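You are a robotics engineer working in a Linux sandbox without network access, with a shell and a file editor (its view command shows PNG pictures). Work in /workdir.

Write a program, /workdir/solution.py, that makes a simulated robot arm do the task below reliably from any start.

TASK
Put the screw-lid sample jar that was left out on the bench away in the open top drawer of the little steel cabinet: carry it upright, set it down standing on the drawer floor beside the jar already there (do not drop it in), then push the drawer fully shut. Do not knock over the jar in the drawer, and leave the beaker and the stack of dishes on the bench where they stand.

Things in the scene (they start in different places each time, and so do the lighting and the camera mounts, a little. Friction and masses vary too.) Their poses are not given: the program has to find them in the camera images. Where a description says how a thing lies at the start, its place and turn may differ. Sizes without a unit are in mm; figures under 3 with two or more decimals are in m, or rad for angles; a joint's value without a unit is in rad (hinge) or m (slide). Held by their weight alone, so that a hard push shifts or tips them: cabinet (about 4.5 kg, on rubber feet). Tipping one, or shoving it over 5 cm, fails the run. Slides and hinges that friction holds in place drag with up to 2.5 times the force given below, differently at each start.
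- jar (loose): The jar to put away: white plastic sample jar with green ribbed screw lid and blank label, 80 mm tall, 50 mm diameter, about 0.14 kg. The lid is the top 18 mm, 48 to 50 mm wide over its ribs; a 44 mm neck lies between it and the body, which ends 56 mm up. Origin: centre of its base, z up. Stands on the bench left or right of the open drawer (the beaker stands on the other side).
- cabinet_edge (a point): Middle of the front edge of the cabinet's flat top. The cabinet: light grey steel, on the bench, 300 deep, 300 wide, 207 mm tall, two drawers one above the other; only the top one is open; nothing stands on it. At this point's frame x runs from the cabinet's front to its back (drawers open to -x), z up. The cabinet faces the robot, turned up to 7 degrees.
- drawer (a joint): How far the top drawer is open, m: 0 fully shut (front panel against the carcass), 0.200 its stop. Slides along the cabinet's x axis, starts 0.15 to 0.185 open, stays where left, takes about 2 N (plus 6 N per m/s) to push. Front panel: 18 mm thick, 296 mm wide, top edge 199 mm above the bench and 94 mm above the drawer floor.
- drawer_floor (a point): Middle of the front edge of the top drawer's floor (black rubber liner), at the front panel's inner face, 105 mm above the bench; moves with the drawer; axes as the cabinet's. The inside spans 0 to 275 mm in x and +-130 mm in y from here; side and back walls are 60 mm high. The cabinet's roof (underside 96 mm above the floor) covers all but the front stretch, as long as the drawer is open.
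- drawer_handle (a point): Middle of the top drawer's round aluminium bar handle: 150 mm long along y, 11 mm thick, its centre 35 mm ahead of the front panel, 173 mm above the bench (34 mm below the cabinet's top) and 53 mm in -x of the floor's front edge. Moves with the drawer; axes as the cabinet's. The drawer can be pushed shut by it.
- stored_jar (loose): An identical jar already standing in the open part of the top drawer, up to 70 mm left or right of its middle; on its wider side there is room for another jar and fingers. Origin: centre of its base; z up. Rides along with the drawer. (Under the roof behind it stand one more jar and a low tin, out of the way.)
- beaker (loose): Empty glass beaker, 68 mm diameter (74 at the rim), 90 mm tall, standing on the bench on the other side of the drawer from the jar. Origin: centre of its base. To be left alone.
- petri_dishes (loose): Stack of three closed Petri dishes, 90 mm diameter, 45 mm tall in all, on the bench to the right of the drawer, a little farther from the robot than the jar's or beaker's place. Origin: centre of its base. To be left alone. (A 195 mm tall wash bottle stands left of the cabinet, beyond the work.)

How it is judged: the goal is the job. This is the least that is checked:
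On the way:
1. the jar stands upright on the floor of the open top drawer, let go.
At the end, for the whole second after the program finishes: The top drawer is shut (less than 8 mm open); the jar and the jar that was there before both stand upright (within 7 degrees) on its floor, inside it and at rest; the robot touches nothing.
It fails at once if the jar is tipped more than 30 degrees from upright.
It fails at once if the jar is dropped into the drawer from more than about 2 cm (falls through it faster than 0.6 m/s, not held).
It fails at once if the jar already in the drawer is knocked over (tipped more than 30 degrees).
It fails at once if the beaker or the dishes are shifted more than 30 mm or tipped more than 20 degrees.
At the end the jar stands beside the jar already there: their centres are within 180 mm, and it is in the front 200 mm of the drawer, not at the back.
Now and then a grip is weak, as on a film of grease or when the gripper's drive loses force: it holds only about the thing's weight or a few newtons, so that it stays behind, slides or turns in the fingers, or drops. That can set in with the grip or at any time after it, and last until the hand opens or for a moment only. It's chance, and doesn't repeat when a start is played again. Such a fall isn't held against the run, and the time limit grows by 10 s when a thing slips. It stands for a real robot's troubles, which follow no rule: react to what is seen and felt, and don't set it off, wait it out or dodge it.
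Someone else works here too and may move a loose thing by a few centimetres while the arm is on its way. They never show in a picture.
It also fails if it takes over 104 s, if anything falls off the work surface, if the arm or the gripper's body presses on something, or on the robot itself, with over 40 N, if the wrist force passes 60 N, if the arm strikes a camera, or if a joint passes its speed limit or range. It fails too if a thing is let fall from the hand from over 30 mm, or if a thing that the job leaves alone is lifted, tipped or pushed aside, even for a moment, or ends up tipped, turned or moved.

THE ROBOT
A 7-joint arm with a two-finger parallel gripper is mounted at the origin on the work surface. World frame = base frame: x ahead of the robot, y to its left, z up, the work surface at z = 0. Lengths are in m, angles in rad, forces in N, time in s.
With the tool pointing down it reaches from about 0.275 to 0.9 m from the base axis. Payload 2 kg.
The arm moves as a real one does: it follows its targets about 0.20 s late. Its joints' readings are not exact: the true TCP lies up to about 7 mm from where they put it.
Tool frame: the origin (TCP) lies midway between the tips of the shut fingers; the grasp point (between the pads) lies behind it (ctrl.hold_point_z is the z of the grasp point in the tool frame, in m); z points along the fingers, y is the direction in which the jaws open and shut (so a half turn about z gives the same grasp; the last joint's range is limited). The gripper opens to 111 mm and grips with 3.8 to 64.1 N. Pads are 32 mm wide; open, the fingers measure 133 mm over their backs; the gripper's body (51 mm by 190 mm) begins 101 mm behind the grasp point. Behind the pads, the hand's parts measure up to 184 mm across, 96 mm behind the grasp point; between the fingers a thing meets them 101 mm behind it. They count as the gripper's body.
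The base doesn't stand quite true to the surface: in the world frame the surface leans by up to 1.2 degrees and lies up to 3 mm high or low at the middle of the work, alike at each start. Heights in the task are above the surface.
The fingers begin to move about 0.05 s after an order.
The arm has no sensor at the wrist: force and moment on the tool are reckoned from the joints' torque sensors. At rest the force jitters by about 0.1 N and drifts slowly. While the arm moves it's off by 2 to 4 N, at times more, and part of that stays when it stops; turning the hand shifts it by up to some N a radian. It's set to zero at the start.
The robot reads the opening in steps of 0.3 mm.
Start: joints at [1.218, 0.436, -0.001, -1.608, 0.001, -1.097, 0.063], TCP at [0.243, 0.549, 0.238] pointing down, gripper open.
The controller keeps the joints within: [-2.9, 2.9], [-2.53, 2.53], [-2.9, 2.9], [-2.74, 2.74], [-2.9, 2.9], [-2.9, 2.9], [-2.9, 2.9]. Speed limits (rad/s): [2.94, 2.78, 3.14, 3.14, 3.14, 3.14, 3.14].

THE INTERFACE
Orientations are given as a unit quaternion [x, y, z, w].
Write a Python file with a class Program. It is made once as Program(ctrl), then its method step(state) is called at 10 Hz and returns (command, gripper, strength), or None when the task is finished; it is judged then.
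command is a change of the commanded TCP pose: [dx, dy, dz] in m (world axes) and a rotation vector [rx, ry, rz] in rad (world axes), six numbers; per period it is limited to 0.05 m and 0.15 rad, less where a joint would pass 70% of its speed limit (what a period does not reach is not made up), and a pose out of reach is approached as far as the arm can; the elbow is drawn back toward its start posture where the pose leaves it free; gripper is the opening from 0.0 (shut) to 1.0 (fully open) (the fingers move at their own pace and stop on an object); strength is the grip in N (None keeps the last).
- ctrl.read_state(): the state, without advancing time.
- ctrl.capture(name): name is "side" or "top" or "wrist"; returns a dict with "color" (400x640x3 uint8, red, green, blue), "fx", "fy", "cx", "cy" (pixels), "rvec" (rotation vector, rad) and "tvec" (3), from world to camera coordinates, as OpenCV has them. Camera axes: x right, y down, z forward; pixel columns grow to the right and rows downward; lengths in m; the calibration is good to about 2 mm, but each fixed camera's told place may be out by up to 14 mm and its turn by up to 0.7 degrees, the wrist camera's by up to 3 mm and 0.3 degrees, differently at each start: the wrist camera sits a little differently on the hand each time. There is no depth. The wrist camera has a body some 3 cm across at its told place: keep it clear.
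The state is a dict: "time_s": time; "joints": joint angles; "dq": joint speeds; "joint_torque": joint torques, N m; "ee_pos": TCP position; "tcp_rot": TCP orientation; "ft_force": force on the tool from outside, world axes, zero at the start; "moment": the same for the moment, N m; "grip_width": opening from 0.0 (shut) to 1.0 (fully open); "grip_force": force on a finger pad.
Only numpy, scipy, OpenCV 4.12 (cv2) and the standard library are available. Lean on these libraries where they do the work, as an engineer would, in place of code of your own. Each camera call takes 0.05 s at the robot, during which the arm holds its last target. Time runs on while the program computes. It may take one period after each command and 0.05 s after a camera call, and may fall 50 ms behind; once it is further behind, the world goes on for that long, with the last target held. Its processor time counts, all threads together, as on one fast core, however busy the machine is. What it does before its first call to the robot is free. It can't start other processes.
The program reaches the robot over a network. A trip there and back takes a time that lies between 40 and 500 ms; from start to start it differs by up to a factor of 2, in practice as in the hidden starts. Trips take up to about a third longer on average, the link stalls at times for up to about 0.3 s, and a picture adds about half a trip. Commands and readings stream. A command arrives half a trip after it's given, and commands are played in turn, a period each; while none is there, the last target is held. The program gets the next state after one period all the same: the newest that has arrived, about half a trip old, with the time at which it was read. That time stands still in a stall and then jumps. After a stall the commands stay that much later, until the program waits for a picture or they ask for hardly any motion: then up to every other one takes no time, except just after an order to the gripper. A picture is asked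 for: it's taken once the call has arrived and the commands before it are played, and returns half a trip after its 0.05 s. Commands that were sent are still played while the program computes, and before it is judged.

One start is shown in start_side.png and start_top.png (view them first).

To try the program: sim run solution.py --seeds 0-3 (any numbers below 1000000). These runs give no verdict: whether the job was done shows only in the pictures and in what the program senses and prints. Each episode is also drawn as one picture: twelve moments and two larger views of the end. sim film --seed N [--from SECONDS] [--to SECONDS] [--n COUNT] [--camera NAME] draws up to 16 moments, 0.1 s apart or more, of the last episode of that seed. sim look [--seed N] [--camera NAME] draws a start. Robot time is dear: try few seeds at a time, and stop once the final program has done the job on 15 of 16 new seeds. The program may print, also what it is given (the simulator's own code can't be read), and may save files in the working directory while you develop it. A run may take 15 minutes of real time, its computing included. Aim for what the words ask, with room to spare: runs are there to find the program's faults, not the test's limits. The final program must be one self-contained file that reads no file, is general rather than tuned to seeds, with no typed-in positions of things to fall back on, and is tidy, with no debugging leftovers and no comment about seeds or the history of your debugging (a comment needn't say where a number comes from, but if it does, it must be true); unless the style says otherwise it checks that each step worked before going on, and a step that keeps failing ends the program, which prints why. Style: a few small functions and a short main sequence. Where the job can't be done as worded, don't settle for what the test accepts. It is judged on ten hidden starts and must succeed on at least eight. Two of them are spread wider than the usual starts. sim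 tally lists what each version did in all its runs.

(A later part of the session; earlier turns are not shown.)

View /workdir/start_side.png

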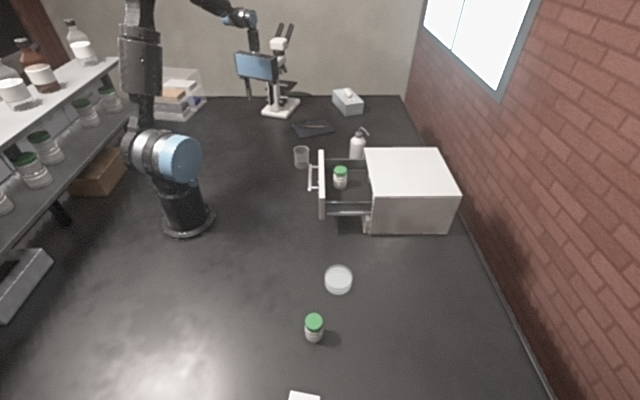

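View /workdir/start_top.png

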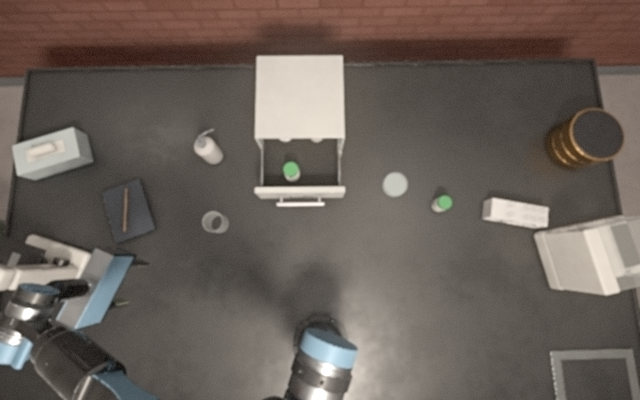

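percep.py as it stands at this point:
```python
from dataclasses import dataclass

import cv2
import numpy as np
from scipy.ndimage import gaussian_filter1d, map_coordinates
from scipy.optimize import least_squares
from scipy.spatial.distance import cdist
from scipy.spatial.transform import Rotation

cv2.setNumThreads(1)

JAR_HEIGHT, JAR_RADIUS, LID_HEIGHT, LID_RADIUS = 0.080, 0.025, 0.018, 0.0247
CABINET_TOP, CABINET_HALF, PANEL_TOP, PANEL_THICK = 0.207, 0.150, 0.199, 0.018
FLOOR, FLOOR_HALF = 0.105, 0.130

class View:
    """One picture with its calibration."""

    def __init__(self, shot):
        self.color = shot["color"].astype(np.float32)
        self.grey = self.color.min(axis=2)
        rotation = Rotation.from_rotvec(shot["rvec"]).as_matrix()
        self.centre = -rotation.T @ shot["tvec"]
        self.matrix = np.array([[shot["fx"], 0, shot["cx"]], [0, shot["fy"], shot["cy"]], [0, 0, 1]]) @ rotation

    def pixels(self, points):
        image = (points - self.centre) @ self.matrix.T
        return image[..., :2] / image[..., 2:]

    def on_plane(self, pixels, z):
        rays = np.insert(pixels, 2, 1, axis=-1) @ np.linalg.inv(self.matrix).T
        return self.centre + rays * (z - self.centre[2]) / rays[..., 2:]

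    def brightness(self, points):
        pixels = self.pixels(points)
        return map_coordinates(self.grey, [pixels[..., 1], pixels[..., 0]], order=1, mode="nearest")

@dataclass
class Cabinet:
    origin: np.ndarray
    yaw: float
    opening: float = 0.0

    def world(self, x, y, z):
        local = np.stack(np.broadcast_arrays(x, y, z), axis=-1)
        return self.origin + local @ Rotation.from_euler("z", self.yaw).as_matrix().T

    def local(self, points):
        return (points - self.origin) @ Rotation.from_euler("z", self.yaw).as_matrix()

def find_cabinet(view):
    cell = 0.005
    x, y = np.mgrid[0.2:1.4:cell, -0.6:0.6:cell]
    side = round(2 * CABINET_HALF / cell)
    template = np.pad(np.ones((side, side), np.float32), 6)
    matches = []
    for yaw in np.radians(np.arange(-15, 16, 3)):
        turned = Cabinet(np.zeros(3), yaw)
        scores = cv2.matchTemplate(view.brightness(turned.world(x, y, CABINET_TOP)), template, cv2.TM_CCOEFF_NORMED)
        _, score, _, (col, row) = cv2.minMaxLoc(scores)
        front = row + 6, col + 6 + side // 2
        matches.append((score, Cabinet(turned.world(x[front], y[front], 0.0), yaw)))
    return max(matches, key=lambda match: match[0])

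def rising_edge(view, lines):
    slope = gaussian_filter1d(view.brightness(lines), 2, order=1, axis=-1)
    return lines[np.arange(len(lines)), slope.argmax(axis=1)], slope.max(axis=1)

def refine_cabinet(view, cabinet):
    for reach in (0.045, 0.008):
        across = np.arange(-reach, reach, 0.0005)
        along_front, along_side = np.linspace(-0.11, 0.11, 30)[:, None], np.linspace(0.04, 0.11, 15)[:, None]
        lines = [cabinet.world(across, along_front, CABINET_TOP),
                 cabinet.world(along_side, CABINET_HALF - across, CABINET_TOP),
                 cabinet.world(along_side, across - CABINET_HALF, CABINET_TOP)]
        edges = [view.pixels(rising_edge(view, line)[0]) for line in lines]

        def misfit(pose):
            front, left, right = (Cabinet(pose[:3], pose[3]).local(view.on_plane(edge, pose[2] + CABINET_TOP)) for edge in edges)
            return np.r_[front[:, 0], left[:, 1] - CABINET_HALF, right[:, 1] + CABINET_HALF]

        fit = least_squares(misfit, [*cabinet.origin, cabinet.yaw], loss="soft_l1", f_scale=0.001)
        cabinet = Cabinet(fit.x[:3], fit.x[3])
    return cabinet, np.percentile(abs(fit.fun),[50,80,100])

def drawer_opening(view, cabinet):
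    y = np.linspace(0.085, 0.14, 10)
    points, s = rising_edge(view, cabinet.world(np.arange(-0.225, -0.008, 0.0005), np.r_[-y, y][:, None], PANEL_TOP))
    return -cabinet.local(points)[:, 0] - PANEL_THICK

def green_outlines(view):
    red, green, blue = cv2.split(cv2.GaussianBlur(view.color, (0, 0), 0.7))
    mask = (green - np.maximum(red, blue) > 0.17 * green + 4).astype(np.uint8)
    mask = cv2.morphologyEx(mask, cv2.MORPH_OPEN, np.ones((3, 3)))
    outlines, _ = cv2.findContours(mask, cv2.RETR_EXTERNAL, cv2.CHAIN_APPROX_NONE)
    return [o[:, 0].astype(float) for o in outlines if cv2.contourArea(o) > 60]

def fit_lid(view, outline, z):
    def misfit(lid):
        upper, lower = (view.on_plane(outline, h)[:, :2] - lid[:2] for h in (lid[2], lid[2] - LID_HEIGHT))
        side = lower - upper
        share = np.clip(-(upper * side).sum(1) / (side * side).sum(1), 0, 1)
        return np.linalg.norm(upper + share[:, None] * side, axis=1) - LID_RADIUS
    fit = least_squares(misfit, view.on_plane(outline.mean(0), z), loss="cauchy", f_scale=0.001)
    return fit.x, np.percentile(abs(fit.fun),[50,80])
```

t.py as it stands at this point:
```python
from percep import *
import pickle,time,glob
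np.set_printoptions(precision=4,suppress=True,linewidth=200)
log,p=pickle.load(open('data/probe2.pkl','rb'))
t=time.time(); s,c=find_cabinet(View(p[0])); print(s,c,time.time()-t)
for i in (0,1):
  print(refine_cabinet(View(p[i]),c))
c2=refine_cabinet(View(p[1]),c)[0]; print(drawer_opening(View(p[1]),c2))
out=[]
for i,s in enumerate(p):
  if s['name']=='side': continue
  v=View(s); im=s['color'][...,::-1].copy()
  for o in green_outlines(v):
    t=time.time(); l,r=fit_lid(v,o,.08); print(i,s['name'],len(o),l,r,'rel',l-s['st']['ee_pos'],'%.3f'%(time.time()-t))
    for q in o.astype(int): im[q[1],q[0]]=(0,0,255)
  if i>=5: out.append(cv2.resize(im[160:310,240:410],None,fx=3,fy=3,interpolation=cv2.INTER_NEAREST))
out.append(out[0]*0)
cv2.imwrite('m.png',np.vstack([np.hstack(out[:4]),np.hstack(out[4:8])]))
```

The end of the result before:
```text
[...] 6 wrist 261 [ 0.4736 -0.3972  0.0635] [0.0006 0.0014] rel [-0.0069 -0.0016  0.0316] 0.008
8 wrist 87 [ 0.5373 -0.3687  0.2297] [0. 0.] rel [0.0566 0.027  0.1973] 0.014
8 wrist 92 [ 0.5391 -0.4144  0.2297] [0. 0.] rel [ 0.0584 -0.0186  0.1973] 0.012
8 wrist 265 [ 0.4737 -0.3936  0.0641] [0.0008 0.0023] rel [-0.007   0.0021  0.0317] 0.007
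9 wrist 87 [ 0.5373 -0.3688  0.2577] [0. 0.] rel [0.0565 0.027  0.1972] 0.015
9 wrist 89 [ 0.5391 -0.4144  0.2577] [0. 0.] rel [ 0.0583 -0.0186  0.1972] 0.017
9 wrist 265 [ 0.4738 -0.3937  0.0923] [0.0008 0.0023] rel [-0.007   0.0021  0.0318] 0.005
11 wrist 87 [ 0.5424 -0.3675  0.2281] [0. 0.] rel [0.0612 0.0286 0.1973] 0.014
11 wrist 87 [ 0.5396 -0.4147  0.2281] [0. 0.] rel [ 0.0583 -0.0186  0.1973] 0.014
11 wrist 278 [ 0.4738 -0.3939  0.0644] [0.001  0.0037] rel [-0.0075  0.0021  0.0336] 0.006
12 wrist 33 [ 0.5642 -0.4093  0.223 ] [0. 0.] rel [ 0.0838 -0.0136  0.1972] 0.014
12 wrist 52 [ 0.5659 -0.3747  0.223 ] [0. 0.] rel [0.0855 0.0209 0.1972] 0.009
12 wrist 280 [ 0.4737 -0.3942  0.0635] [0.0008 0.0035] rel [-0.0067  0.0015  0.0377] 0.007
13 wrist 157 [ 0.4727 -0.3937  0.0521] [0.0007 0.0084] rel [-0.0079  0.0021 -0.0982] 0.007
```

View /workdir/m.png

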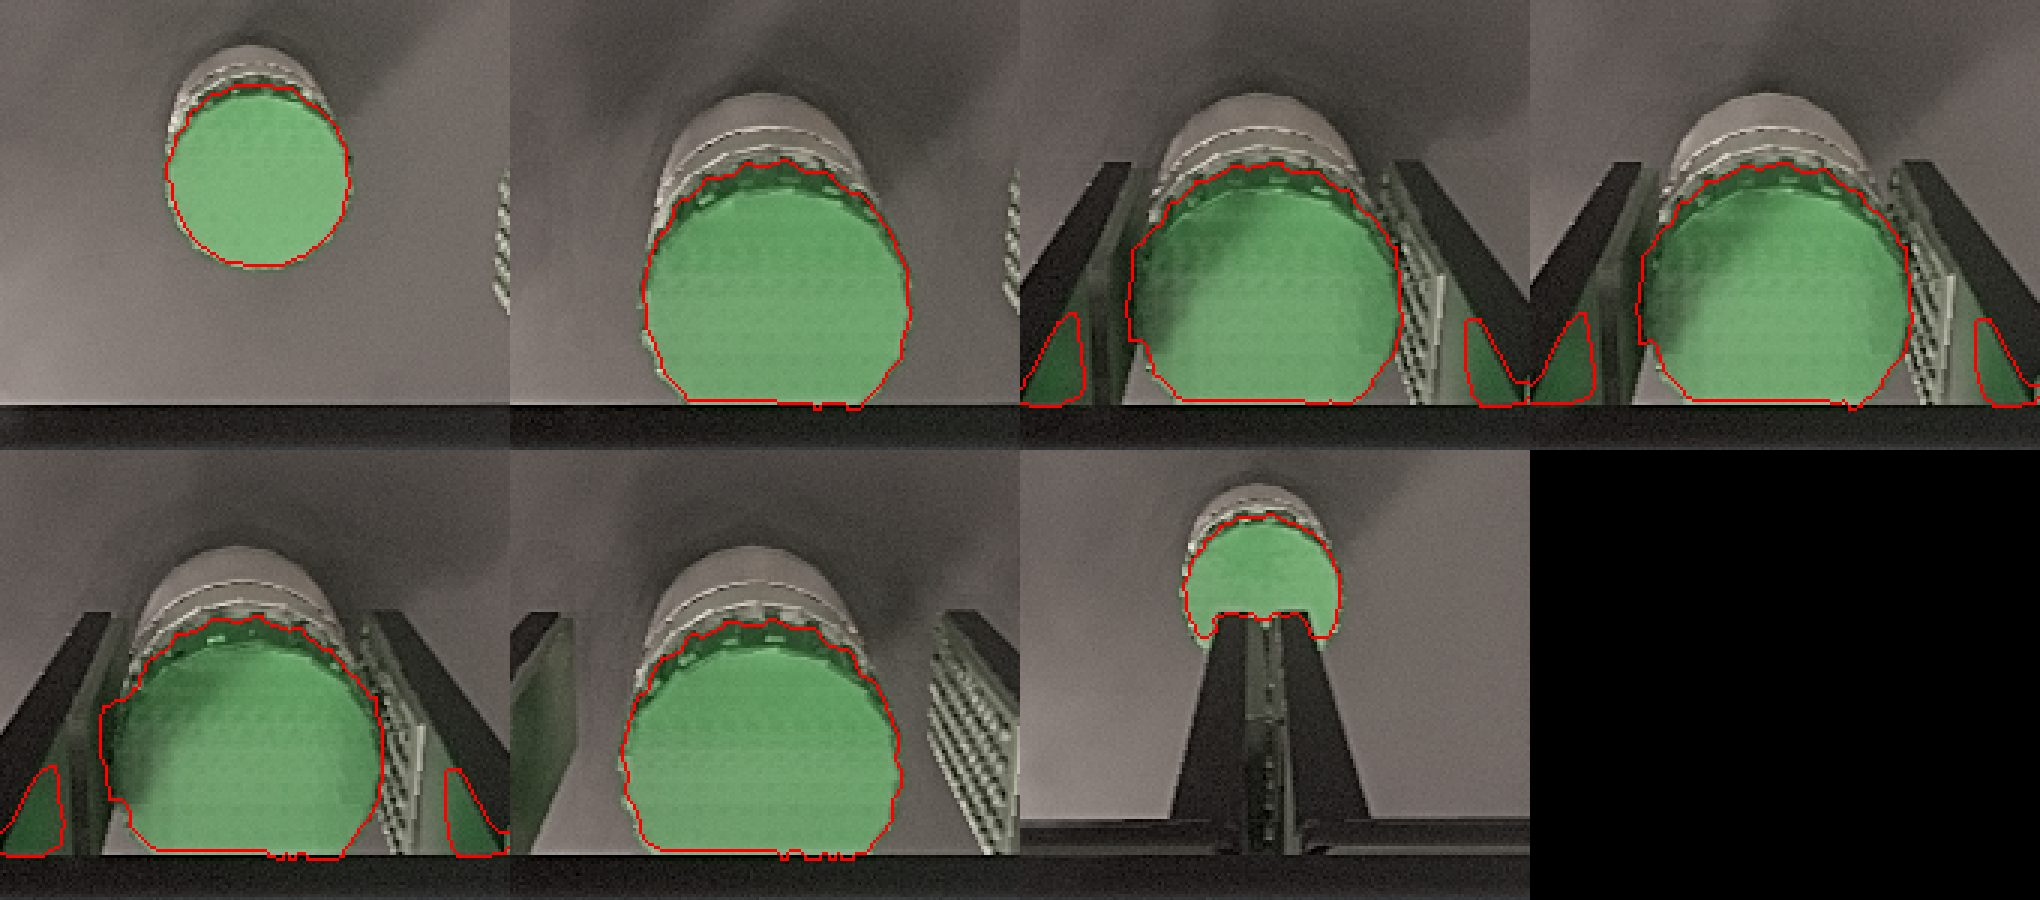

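```bash
cd /workdir; cat > t2.py <<'E'
from percep import *
import pickle,time,glob
np.set_printoptions(precision=4,suppress=True,linewidth=200)
log,p=pickle.load(open('data/probe2.pkl','rb'))
RAD=0.024
def disc(v,lid):
    a=np.linspace(0,2*np.pi,60,endpoint=False); d=np.c_[np.cos(a),np.sin(a),0*a]
    for reach in (0.008,0.003):
        lines=lid+d[:,None]*np.linspace(RAD-reach,RAD+reach,int(reach/.0001))[:,None]
        px=v.pixels(lines)
        col=cv2.remap(v.color,px[...,0].astype(np.float32),px[...,1].astype(np.float32),cv2.INTER_LINEAR)
        sig=2*col[...,1]-.75*col[...,0]-.75*col[...,2]
        sl=gaussian_filter1d(sig,2,order=1,axis=1)
        e=px[np.arange(60),sl.argmin(1)]
        f=least_squares(lambda l:np.linalg.norm(v.on_plane(e,l[2])-l,axis=1)-RAD,lid,loss='cauchy',f_scale=.0005)
        lid=f.x
    return lid,e,np.percentile(abs(f.fun),[50,80])
out=[]
for i,s in enumerate(p):
  if s['name']!='wrist': continue
  v=View(s); im=cv2.resize(s['color'][...,::-1],None,fx=3,fy=3,interpolation=cv2.INTER_NEAREST)
  for o in green_outlines(v):
    if i>5 and len(o)<120: continue
    z=.185 if i<4 and o[0,0]<300 else .108 if i==9 else .08
    t=time.time(); l,e,r=disc(v,v.on_plane(o.mean(0),z)); print(i,s['name'],len(o),l,r,'rel',l-s['st']['ee_pos'],'%.3f'%(time.time()-t))
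    for q in e: cv2.circle(im,tuple((q*3+1).astype(int)),2,(0,0,255),-1)
  if i>=5: out.append(im[480:930,720:1230])
out.append(out[0]*0)
cv2.imwrite('m.png',np.vstack([np.hstack(out[:4]),np.hstack(out[4:8])]))
E
python3 t2.py
```

View /workdir/m.png

```text
1 wrist 95 [ 0.4763 -0.4029  0.0683] [0.0003 0.0006] rel [-0.0353 -0.4033 -0.2921] 0.009
1 wrist 133 [0.5136 0.1729 0.1846] [0.0003 0.0006] rel [ 0.002   0.1725 -0.1757] 0.005
3 wrist 93 [ 0.477  -0.4041  0.0659] [0.0003 0.0007] rel [ 0.0253 -0.4045 -0.3344] 0.008
3 wrist 122 [0.5138 0.1725 0.1858] [0.0003 0.0006] rel [ 0.0621  0.1722 -0.2144] 0.006
4 wrist 106 [ 0.4762 -0.3961  0.0657] [0.0003 0.0008] rel [ 0.0064 -0.016  -0.2046] 0.008
5 wrist 172 [ 0.4763 -0.3962  0.0695] [0.0003 0.0005] rel [-0.0029 -0.0013 -0.0408] 0.008
6 wrist 261 [ 0.4759 -0.3966  0.0698] [0.0003 0.0012] rel [-0.0046 -0.001   0.0378] 0.008
8 wrist 265 [ 0.4761 -0.3929  0.0698] [0.0003 0.0014] rel [-0.0045  0.0028  0.0374] 0.008
9 wrist 265 [ 0.476  -0.393   0.0974] [0.0004 0.0015] rel [-0.0048  0.0028  0.037 ] 0.011
11 wrist 278 [ 0.4762 -0.3933  0.0701] [0.0006 0.0015] rel [-0.0051  0.0028  0.0393] 0.010
12 wrist 280 [ 0.5532 -0.4145  0.223 ] [0.003 0.003] rel [ 0.0728 -0.0188  0.1972] 0.009
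13 wrist 157 [ 0.4765 -0.3932  0.0694] [0.0004 0.0015] rel [-0.0041  0.0025 -0.081 ] 0.008
```

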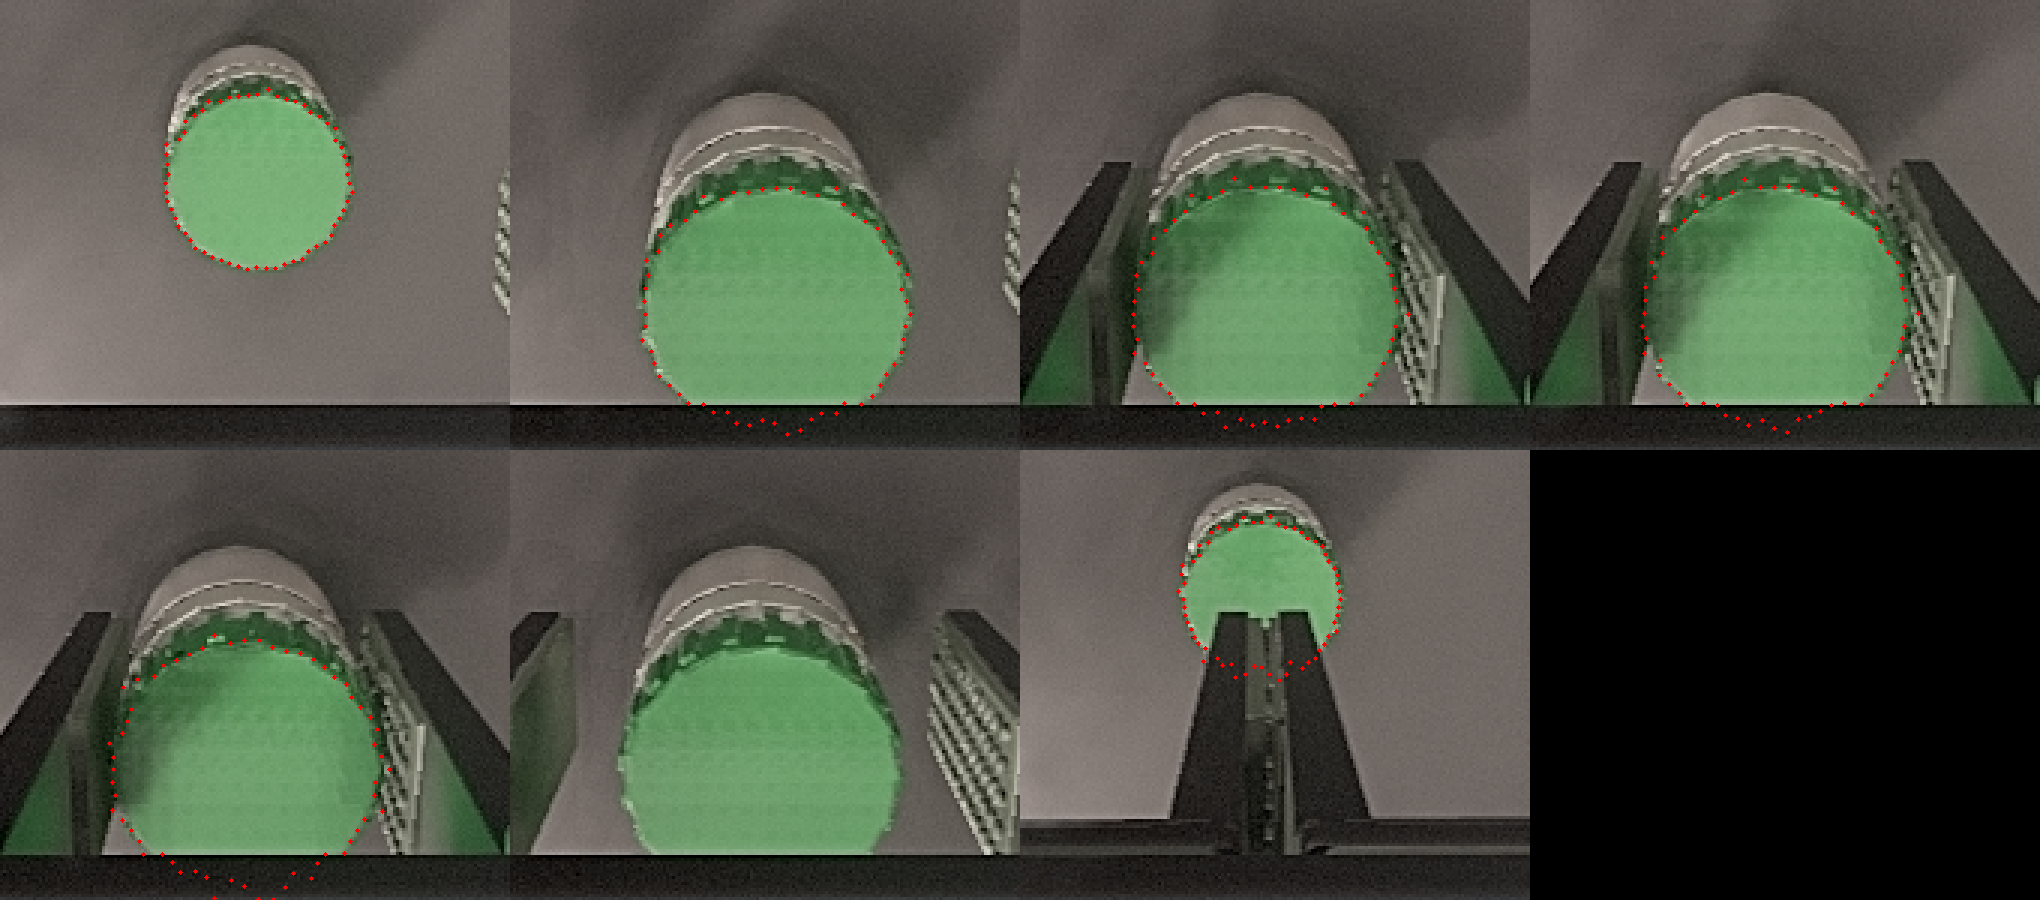

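```bash
cd /workdir; cat > solution.py <<'E'
"""Put the sample jar away in the cabinet's open drawer and push the drawer shut.

The top camera gives rough places; the wrist camera measures whatever the hand comes near.
Every step is a generator that yields one motion command per period. Units: m, rad, N.
"""
from dataclasses import dataclass

import cv2
import numpy as np
from scipy.ndimage import gaussian_filter1d, map_coordinates
from scipy.optimize import least_squares
from scipy.spatial.distance import cdist
from scipy.spatial.transform import Rotation

cv2.setNumThreads(1)

# The things
JAR_HEIGHT, JAR_RADIUS, LID_RADIUS = 0.080, 0.025, 0.024
CABINET_TOP, CABINET_HALF = 0.207, 0.150
PANEL_TOP, PANEL_THICK = 0.199, 0.018
FLOOR, FLOOR_HALF = 0.105, 0.130
HANDLE_HEIGHT, HANDLE_FRONT = 0.173, 0.0585  # front of the bar, ahead of the panel's inner face

# The robot
PERIOD = 0.1
FULL_OPENING, PAD_HALF, HAND_HALF = 0.111, 0.016, 0.095
CAMERA_AHEAD = 0.067  # of the TCP, along the tool's x
FINGER_ROW = 200  # the hand shows in wrist pictures only below this row

# The plan
SURVEY_HEIGHT, CARRY_HEIGHT = 0.45, 0.29
GRASP_DEPTH = 0.042  # fingertips below the top of the lid
FIRM, GENTLE = 30.0, 6.0
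ATTEMPTS = 4
UP = np.array([0.0, 0.0, 1.0])


class Failure(Exception):
    """The job cannot go on."""


class Retry(Exception):
    """The hand is empty and the jar has to be fetched afresh."""


# ---------------------------------------------------------------- seeing

class View:
    """One picture with its calibration."""

    def __init__(self, shot):
        self.color = shot["color"]
        self.red, self.green, self.blue = cv2.split(self.color.astype(np.float32))
        self.whiteness = np.minimum(self.red, self.blue)
        rotation = Rotation.from_rotvec(shot["rvec"]).as_matrix()
        self.centre = -rotation.T @ shot["tvec"]
        self.matrix = np.array([[shot["fx"], 0, shot["cx"]], [0, shot["fy"], shot["cy"]], [0, 0, 1]]) @ rotation

    def pixels(self, points):
        image = (points - self.centre) @ self.matrix.T
        return image[..., :2] / image[..., 2:]

    def on_plane(self, pixels, z):
        rays = np.insert(pixels, 2, 1, axis=-1) @ np.linalg.inv(self.matrix).T
        return self.centre + rays * (z - self.centre[2]) / rays[..., 2:]

    def sample(self, image, points):
        pixels = self.pixels(points)
        return map_coordinates(image, [pixels[..., 1], pixels[..., 0]], order=1, mode="nearest")

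    def steepest_rise(self, image, lines):
        """On each line of world points, the point where the image brightens most."""
        slope = gaussian_filter1d(self.sample(image, lines), 2, order=1, axis=-1)
        return lines[np.arange(len(lines)), slope.argmax(axis=1)]


@dataclass
class Cabinet:
    """The cabinet's frame: on the bench, under the middle of its top's front edge."""
    origin: np.ndarray
    yaw: float
    opening: float = 0.0

    def world(self, x, y, z):
        local = np.stack(np.broadcast_arrays(x, y, z), axis=-1)
        return self.origin + local @ Rotation.from_euler("z", self.yaw).as_matrix().T

    def local(self, points):
        return (points - self.origin) @ Rotation.from_euler("z", self.yaw).as_matrix()

    def over_drawer(self, point):
        x, y, _ = self.local(point)
        return -self.opening < x < 0 and abs(y) < FLOOR_HALF


def find_cabinet(view):
    """Rough pose of the cabinet: the best match of a bright square at the height of its top."""
    cell, border = 0.005, 6
    x, y = np.mgrid[0.2:1.4:cell, -0.6:0.6:cell]
    side = round(2 * CABINET_HALF / cell)
    template = np.pad(np.ones((side, side), np.float32), border)
    matches = []
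    for yaw in np.radians(np.arange(-15, 16, 3)):
        turned = Cabinet(np.zeros(3), yaw)
        plan = view.sample(view.whiteness, turned.world(x, y, CABINET_TOP))
        _, score, _, (col, row) = cv2.minMaxLoc(cv2.matchTemplate(plan, template, cv2.TM_CCOEFF_NORMED))
        front = row + border, col + border + side // 2
        matches.append((score, Cabinet(turned.world(x[front], y[front], 0.0), yaw)))
    score, cabinet = max(matches, key=lambda match: match[0])
    if score < 0.5:
        raise Failure("the cabinet is not in the top picture")
    return cabinet


def refine_cabinet(view, cabinet):
    """Fit the cabinet's pose to the front and side edges of its top."""
    along_front, along_side = np.linspace(-0.11, 0.11, 30)[:, None], np.linspace(0.03, 0.08, 15)[:, None]
    for reach in (0.045, 0.02, 0.008):
        inward = np.arange(-reach, reach, 0.0005)
        lines = (cabinet.world(inward, along_front, CABINET_TOP),
                 cabinet.world(along_side, CABINET_HALF - inward, CABINET_TOP),
                 cabinet.world(along_side, inward - CABINET_HALF, CABINET_TOP))
        edges = [view.pixels(view.steepest_rise(view.whiteness, line)) for line in lines]

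        def misfit(pose):
            frame = Cabinet(pose[:3], pose[3])
            front, left, right = (frame.local(view.on_plane(edge, pose[2] + CABINET_TOP)) for edge in edges)
            return np.r_[front[:, 0], left[:, 1] - CABINET_HALF, right[:, 1] + CABINET_HALF]

        fit = least_squares(misfit, [*cabinet.origin, cabinet.yaw], loss="soft_l1", f_scale=0.001)
        cabinet = Cabinet(fit.x[:3], fit.x[3])
    if np.median(abs(fit.fun)) > 0.002 or abs(cabinet.origin[2]) > 0.025:
        raise Failure("the cabinet's edges do not fit the wrist picture")
    return cabinet


def drawer_opening(view, cabinet):
    """How far the drawer is open, from the outer edge of its panel on both sides of the handle."""
    y = np.linspace(0.09, 0.14, 10)
    lines = cabinet.world(np.arange(-0.225, -0.010, 0.0005), np.r_[-y, y][:, None], PANEL_TOP)
    edge = cabinet.local(view.steepest_rise(view.whiteness, lines))
    return -np.median(edge[:, 0]) - PANEL_THICK


def green_patches(view, z):
    """Centre and radius of each green patch, as if it lay at height z."""
    excess = view.green - np.maximum(view.red, view.blue) - 0.15 * view.green
    mask = cv2.morphologyEx(np.uint8(cv2.GaussianBlur(excess, (0, 0), 0.7) > 3), cv2.MORPH_OPEN, np.ones((3, 3)))
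    patches = []
    for outline in cv2.findContours(mask, cv2.RETR_EXTERNAL, cv2.CHAIN_APPROX_NONE)[0]:
        points = view.on_plane(outline[:, 0].astype(float), z)
        radius = np.sqrt(cv2.contourArea(np.float32(points[:, :2])) / np.pi)
        if radius > 0.5 * LID_RADIUS:
            patches.append((points.mean(axis=0), radius))
    return patches


def find_lids(view, z):
    """Centres of the level lids in a wrist picture, near height z; a lid's size gives its distance."""
    image = 2 * view.green - 0.75 * (view.red + view.blue)
    angles = np.linspace(0, 2 * np.pi, 60, endpoint=False)
    spokes = np.c_[np.cos(angles), np.sin(angles), 0 * angles][:, None]
    lids = []
    for centre, radius in green_patches(view, z):
        for reach in (0.35, 0.12):
            rim = view.steepest_rise(image, centre + spokes * radius * np.linspace(1 + reach, 1 - reach, 50)[:, None])
            fit = least_squares(lambda c: np.linalg.norm(rim[:, :2] - c[:2], axis=1) - c[2],
                                [*centre[:2], radius], loss="cauchy", f_scale=0.0005)
            centre, radius = np.r_[fit.x[:2], z], fit.x[2]
        lid = view.centre + (centre - view.centre) * LID_RADIUS / radius
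        if np.median(abs(fit.fun)) < 0.04 * radius and abs(lid[2] - z) < 0.06:
            lids.append(lid)
    return lids


def lid_near(view, place, within):
    """The lid nearest to a place, or None if none is that close to it sideways."""
    lids = [lid for lid in find_lids(view, place[2]) if np.linalg.norm((lid - place)[:2]) < within]
    return min(lids, key=lambda lid: np.linalg.norm(lid - place), default=None)


def lids_in_drawer(view, cabinet):
    """The lids of the jars that stand on the open part of the drawer's floor."""
    z = cabinet.origin[2] + FLOOR + JAR_HEIGHT
    return [lid for lid in find_lids(view, z) if cabinet.over_drawer(lid) and abs(lid[2] - z) < 0.02]


def loose_lid(view, cabinet):
    """Rough place of the lid on the bench that is nearest to the drawer, from a fixed camera."""
    places = [centre for centre, _ in green_patches(view, JAR_HEIGHT)
              if not cabinet.over_drawer(view.on_plane(view.pixels(centre), FLOOR + JAR_HEIGHT))
              and 0.275 < np.linalg.norm(centre[:2]) < 0.9 and centre[0] > 0]
    if not places:
        raise Failure("no jar is in sight on the bench within reach")
    return min(places, key=lambda place: np.linalg.norm(place - cabinet.world(-cabinet.opening, 0, 0)))


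# ---------------------------------------------------------------- planning

def free_spot(cabinet, stored):
    """Where to set the jar down, and the hand's yaw: jaws along the drawer, camera over the stored jar."""
    y = cabinet.local(stored)[1]
    side = np.copysign(1.0, y)
    middle = (y - side * (JAR_RADIUS + FLOOR_HALF)) / 2
    return cabinet.world(-cabinet.opening / 2, middle, FLOOR), cabinet.yaw + side * np.pi / 2


def grasp_yaw(view, cabinet, lid, preferred):
    """The yaw that keeps the hand clear of the drawer and of all sharp edges seen around the jar."""
    rows, cols = np.nonzero(cv2.Canny(cv2.GaussianBlur(view.color, (0, 0), 1.5), 50, 100)[:FINGER_ROW])
    clutter = view.on_plane(np.c_[cols, rows].astype(float), lid[2] - JAR_HEIGHT / 2)
    clutter = clutter[np.linalg.norm((clutter - lid)[:, :2], axis=1) > 2 * JAR_RADIUS]
    x, y = np.meshgrid(np.linspace(-cabinet.opening - HANDLE_FRONT, 0.1, 30), np.linspace(-1, 1, 30) * CABINET_HALF)
    obstacles = np.r_[clutter, cabinet.world(x.ravel(), y.ravel(), 0.0)]
    hand = np.array([[CAMERA_AHEAD, 0, 0]] + [[0, y, 0] for y in np.linspace(-HAND_HALF, HAND_HALF, 7)])

    def merit(yaw):
        footprint = lid + Rotation.from_euler("z", yaw).apply(hand)
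        return min(cdist(footprint[:, :2], obstacles[:, :2]).min(), 0.08) - 0.002 * abs(yaw - preferred)

    return max(np.arctan2(lid[1], lid[0]) + np.radians(np.arange(-110, 111, 10)), key=merit)


# ---------------------------------------------------------------- moving

class Arm:
    """The commanded pose of the downward-pointing hand, and the moves that change it."""

    def __init__(self, ctrl):
        self.ctrl = ctrl
        self.state = ctrl.read_state()
        self.target = np.array(self.state["ee_pos"])
        tool_x = Rotation.from_quat(self.state["tcp_rot"]).apply([1, 0, 0])
        self.yaw = np.arctan2(tool_x[1], tool_x[0])
        self.opening, self.strength = FULL_OPENING, FIRM
        self.carrying = False

    def look(self, camera="wrist"):
        return View(self.ctrl.capture(camera))

    def width(self):
        return self.state["grip_width"] * FULL_OPENING

    def tick(self, shift=(0.0, 0.0, 0.0), turn=0.0):
        """One period of motion, watching the grip and the force."""
        self.target, self.yaw = self.target + shift, self.yaw + turn
        yield np.r_[shift, 0.0, 0.0, turn]
        if self.carrying and self.width() < 1.5 * JAR_RADIUS:
            self.carrying = False
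            raise Retry("the jar slipped out of the fingers")
        if np.linalg.norm(self.state["ft_force"]) > 35:
            yield np.r_[self.state["ee_pos"] - self.target, 0.0, 0.0, 0.0]
            raise Failure("the hand ran into something")

    def wait(self, done, otherwise):
        for _ in range(30):
            yield from self.tick()
            if done():
                return
        raise Failure(otherwise)

    def move(self, place, yaw=None, speed=0.3):
        """Go straight to a pose, starting and stopping smoothly, and wait for the arm to get there."""
        shift, turn = place - self.target, 0.0 if yaw is None else yaw - self.yaw
        length = np.linalg.norm(shift)
        duration = max(np.pi / 2 * length / speed, abs(turn), np.sqrt(5 * length / (2.5 * speed)), PERIOD)
        for share in np.diff(1 - np.cos(np.linspace(0, np.pi, round(duration / PERIOD) + 1))) / 2:
            yield from self.tick(shift * share, turn * share)
        yield from self.wait(lambda: np.linalg.norm(self.state["ee_pos"] - self.target) < 0.002
                             and abs(self.state["dq"]).max() < 0.1, "the arm does not reach its target")

    def move_to_height(self, z, speed=0.3):
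        yield from self.move(np.r_[self.target[:2], z], speed=speed)

    def set_fingers(self, opening):
        """Open or shut the fingers and wait until they are there or press on something."""
        shutting, self.opening = opening < self.opening, opening
        yield from self.wait(lambda: abs(self.width() - opening) < 0.002
                             or shutting and self.state["grip_force"] > 0.2, "the fingers do not move")
        for _ in range(2):
            yield from self.tick()

    def feel(self, direction, distance, force):
        """Creep on until something resists; False if nothing does within the distance.

        The target never leads the arm by much, which bounds the force however late the readings come.
        """
        for _ in range(3):
            yield from self.tick()
        start, rest = self.target, self.state["ft_force"]
        for _ in range(200):
            if (rest - self.state["ft_force"]) @ direction > force:
                yield from self.tick(direction * ((self.state["ee_pos"] - self.target) @ direction))
                return True
            if (self.state["ee_pos"] - start) @ direction > distance:
                break
            lead = (self.target - self.state["ee_pos"]) @ direction
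            yield from self.tick(direction * np.clip(0.0015 - lead, 0.0, 0.0004))
        return False


# ---------------------------------------------------------------- the steps

def look_down_on(arm, cabinet, x):
    """A wrist picture from high over the place x on the cabinet's axis, with the fingers shut."""
    arm.opening = 0.0
    yield from arm.move(cabinet.world(x - CAMERA_AHEAD, 0.0, SURVEY_HEIGHT), cabinet.yaw, speed=0.45)
    return arm.look()


def survey(arm, cabinet):
    """Measure the cabinet and the drawer, and find the jars that stand in it."""
    view = yield from look_down_on(arm, cabinet, -0.07)
    cabinet = refine_cabinet(view, cabinet)
    cabinet.opening = drawer_opening(view, cabinet)
    stored = lids_in_drawer(view, cabinet)
    if not stored:
        raise Failure("no jar stands in the open drawer")
    return cabinet, stored


def held_lid(arm, view):
    """The lid between the fingers."""
    lid = lid_near(view, arm.target + GRASP_DEPTH / 2 * UP, JAR_RADIUS)
    if lid is None:
        raise Failure("the jar in the hand is not seen upright")
    return lid


def centre_on(arm, lid, above, yaw):
    """Bring the fingertips to a height above the lid, following the jar if it has been moved."""
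    for _ in range(ATTEMPTS):
        yield from arm.move(lid + above * UP, yaw, speed=0.25)
        lid = lid_near(arm.look(), lid, 0.1 if above > 0 else JAR_RADIUS)
        if lid is None:
            break
        if np.linalg.norm((lid - arm.target)[:2]) < 0.005:
            return lid
    raise Retry("the hand does not get over the jar")


def pick_up(arm, cabinet, carry_yaw):
    """Grasp the jar on the bench and lift it; if it slides in the fingers, put it back."""
    lid = loose_lid(arm.look("top"), cabinet)
    arm.opening, arm.strength = FULL_OPENING, FIRM
    yield from arm.move(np.r_[lid[:2], CARRY_HEIGHT], 0.0, speed=0.45)
    view = arm.look()
    lid = lid_near(view, lid, 0.15)
    if lid is None or abs(lid[2] - JAR_HEIGHT) > 0.03:
        raise Retry("the jar is not seen standing on the bench")
    yaw = grasp_yaw(view, cabinet, lid, carry_yaw)
    yield from arm.move(np.r_[lid[:2], CABINET_TOP + 0.03], yaw)
    lid = yield from centre_on(arm, lid, 0.03, yaw)
    lid = yield from centre_on(arm, lid, -GRASP_DEPTH, yaw)
    yield from arm.set_fingers(0.0)
    if abs(arm.width() - 2 * JAR_RADIUS) > 0.007:
        raise Retry("the fingers did not close on the jar")
    arm.carrying = True
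    seat = held_lid(arm, arm.look()) - arm.target
    for z in (arm.target[2] + 0.015, CARRY_HEIGHT):
        yield from arm.move_to_height(z, speed=0.2)
        if np.linalg.norm(held_lid(arm, arm.look()) - arm.target - seat) > 0.005:
            yield from set_down(arm, lambda view: lid[2])
            raise Retry("the jar slid in the fingers")


def set_down(arm, standing_height):
    """Lower the jar until it stands, and let go. standing_height(view) is where its lid will be then."""
    for gap in (0.025, 0.005):
        view = arm.look()
        height = standing_height(view)
        drop = held_lid(arm, view)[2] - height - gap
        if drop > 0:
            yield from arm.move(arm.target - drop * UP, speed=0.2)
    arm.strength = GENTLE
    touched = yield from arm.feel(-UP, 0.014, force=4.0)
    if not touched and abs(held_lid(arm, arm.look())[2] - height) > 0.005:
        raise Failure("the jar finds no ground to stand on")
    arm.carrying = False
    yield from arm.set_fingers(2 * JAR_RADIUS + 0.022)


def put_in_drawer(arm, cabinet, stored):
    """Carry the jar over the free side of the drawer and stand it there."""
    for _ in range(ATTEMPTS):
        spot, yaw = free_spot(cabinet, stored)
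        yield from arm.move(np.r_[spot[:2], CARRY_HEIGHT], yaw, speed=0.25)
        stored = min(lids_in_drawer(arm.look(), cabinet), key=lambda lid: np.linalg.norm(lid - stored), default=stored)
        if np.linalg.norm(free_spot(cabinet, stored)[0] - spot) < 0.005:
            break
    else:
        raise Failure("the jar in the drawer does not stay in one place")

    def level_with_stored(view):
        lid = lid_near(view, stored, JAR_RADIUS)
        return stored[2] if lid is None else lid[2]

    yield from set_down(arm, level_with_stored)


def shut_drawer(arm, cabinet):
    """Push the handle with the side of the shut fingers, feeling for the stop, and check by sight."""
    inward = cabinet.world(1.0, 0.0, 0.0) - cabinet.origin
    shut = cabinet.world(-HANDLE_FRONT - PAD_HALF, 0.0, HANDLE_HEIGHT - 0.018)
    for _ in range(ATTEMPTS):
        start = shut - (cabinet.opening + 0.02) * inward
        yield from arm.move(np.r_[start[:2], CABINET_TOP + 0.03], cabinet.yaw)
        yield from arm.move(start)
        yield from arm.move(shut - 0.009 * inward, speed=0.08)
        yield from arm.feel(inward, 0.02, force=8.0)
        yield from arm.move(arm.target - 0.02 * inward)
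        yield from arm.move_to_height(CABINET_TOP + 0.03)
        cabinet.opening = drawer_opening((yield from look_down_on(arm, cabinet, 0.02)), cabinet)
        if cabinet.opening < 0.004:
            return
    raise Failure(f"the drawer stays {cabinet.opening * 1000:.0f} mm open")


def job(arm):
    cabinet, stored = yield from survey(arm, find_cabinet(arm.look("top")))
    for _ in range(ATTEMPTS):
        try:
            yield from pick_up(arm, cabinet, free_spot(cabinet, stored[0])[1])
            yield from put_in_drawer(arm, cabinet, stored[0])
        except Retry as reason:
            print(f"Trying again: {reason}.")
            yield from arm.set_fingers(max(arm.opening, 2 * JAR_RADIUS + 0.022))
        yield from arm.move_to_height(CARRY_HEIGHT)
        cabinet, stored = yield from survey(arm, cabinet)
        if len(stored) > 1:
            yield from shut_drawer(arm, cabinet)
            return
    raise Failure(f"the jar is not in the drawer after {ATTEMPTS} attempts")


class Program:
    def __init__(self, ctrl):
        self.arm = Arm(ctrl)
        self.commands = job(self.arm)

    def step(self, state):
        self.arm.state = state
        try:
            return next(self.commands), self.arm.opening / FULL_OPENING, self.arm.strength
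        except StopIteration:
            print("Done: the jar is put away and the drawer is shut.")
        except Failure as reason:
            print(f"Stopped: {reason}.")
        return None
E
cat > tail.py <<'E'

# ---- development logging
import pickle, time, os
np.set_printoptions(precision=4, suppress=True, linewidth=200)
_L=dict(log=[],pics=[]); _A=[]
def _T(): return '%5.1f'%_A[0].state['time_s'] if _A else ''
def _look(self,camera='wrist'):
    s=self.ctrl.capture(camera); _L['pics'].append(dict(s,name=camera,t=self.state['time_s'],target=self.target.copy())); return View(s)
Arm.look=_look
def _wrap(n,fmt=lambda r,a:r):
    f=globals()[n]
    def g(*a,**k):
        r=f(*a,**k); print(_T(),n,fmt(r,a)); return r
    globals()[n]=g
_wrap('refine_cabinet',lambda r,a:(r.origin,round(r.yaw,3),'d',r.origin-a[1].origin))
_wrap('drawer_opening',lambda r,a:round(r,4)); _wrap('grasp_yaw',lambda r,a:(round(r,2),a[2]))
_wrap('lids_in_drawer',lambda r,a:np.array([a[1].local(l) for l in r]).ravel())
_wrap('held_lid',lambda r,a:(r-a[0].target,round(r[2],4)))
_feel=Arm.feel
def _f(self,d,*a,**k):
    p=self.target.copy(); t=self.state['time_s']; n=len(_L['log'])
    r=yield from _feel(self,d,*a,**k)
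    print(_T(),'feel',r,'%.1f mm %.1f s'%((self.target-p)@d*1e3,self.state['time_s']-t)); return r
Arm.feel=_f
_P=Program
class Program(_P):
    def step(self,st):
        if not _A: _A.append(self.arm)
        _L['log'].append(dict(st,cmd=self.arm.target.copy(),g=self.arm.opening,s=self.arm.strength,c=self.arm.carrying))
        try: r=super().step(st)
        except Exception:
            import traceback; traceback.print_exc(); print(traceback.format_exc()); r=None
        if r is None:
            for c in ('top','side'): self.arm.look(c)
            fn='/workdir/data/run_%08x.pkl'%(int(_L['pics'][0]['color'].sum())); pickle.dump(_L,open(fn,'wb')); print(fn)
        return r
E
cat solution.py tail.py > dev.py; sim run dev.py --seeds 0-1
```

```text
seed 0: ran (39.28 s)
  peaks (forces smoothed over 0.04 s; joint_speed as a share of its limit): {'wrist_N': 9.19, 'joint_speed': 0.5}
  printed:
      4.0 refine_cabinet (array([ 0.6459, -0.0282,  0.0001]), np.float64(-0.109), 'd', array([-0.0191,  0.0065,  0.0001]))
      4.0 drawer_opening 0.1775
      4.0 lids_in_drawer [-0.1163  0.05    0.1846]
      7.2 grasp_yaw (np.float64(2.53), array([0.4895, 0.3393, 0.0756]))
     15.8 held_lid (array([-0.0006,  0.0006,  0.0407]), np.float64(0.0864))
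     17.1 held_lid (array([-0.0005,  0.0006,  0.0409]), np.float64(0.1016))
     19.8 held_lid (array([-0.0005,  0.0006,  0.0397]), np.float64(0.3297))
     23.5 lids_in_drawer [-0.115   0.0463  0.1858]
     23.5 held_lid (array([0.    , 0.0011, 0.0395]), np.float64(0.3295))
     26.2 held_lid (array([-0.0003, -0.0008,  0.0369]), np.float64(0.2056))
     31.5 feel True 4.0 mm 3.7 s
     35.9 refine_cabinet (array([ 0.6459, -0.028 , -0.0002]), np.float64(-0.11), 'd', array([-0.0001,  0.0002, -0.0003]))
     35.9 drawer_opening 0.1773
     35.9 lids_in_drawer [-0.1168  0.0506  0.1802]
    Stopped: no jar is in sight on the bench within reach.
    /workdir/data/run_04a43c95.pkl
seed 1: ran (70.18 s)
  peaks (forces smoothed over 0.04 s; joint_speed as a share of its limit): {'wrist_N': 15.21, 'joint_speed': 0.5}
  printed:
      3.0 refine_cabinet (array([0.6199, 0.1142, 0.0007]), np.float64(0.115), 'd', array([ 0.0002, -0.0163,  0.0007]))
      3.0 drawer_opening 0.16
      3.0 lids_in_drawer [-0.099   0.0694  0.1842]
      6.3 grasp_yaw (np.float64(-1.74), array([ 0.4764, -0.3958,  0.0675]))
     15.5 held_lid (array([ 0.0022, -0.0011,  0.043 ]), np.float64(0.0715))
     16.7 held_lid (array([ 0.0025, -0.0011,  0.0426]), np.float64(0.0862))
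     19.5 held_lid (array([ 0.0022, -0.0007,  0.0418]), np.float64(0.3318))
     25.1 lids_in_drawer [-0.1009  0.0647  0.1843]
     25.1 held_lid (array([-0.0029,  0.0033,  0.0448]), np.float64(0.3348))
     27.4 held_lid (array([-0.0036,  0.0011,  0.0433]), np.float64(0.2081))
     31.9 feel True 4.8 mm 3.2 s
     36.3 refine_cabinet (array([0.6197, 0.1144, 0.0008]), np.float64(0.114), 'd', array([-0.0002,  0.0002,  0.0002]))
     36.3 drawer_opening 0.16
     36.3 lids_in_drawer [-0.099   0.0692  0.1828 -0.0811 -0.0362  0.1959]
     63.8 feel False 14.1 mm 20.3 s
     67.5 drawer_opening -0.0008
    Done: the jar is put away and the drawer is shut.
    /workdir/data/run_04eeccc3.pkl
seed 0 drawn, picture: /workdir/pics/film_5_0.png
seed 1 drawn, picture: /workdir/pics/film_5_1.png
2 run
```

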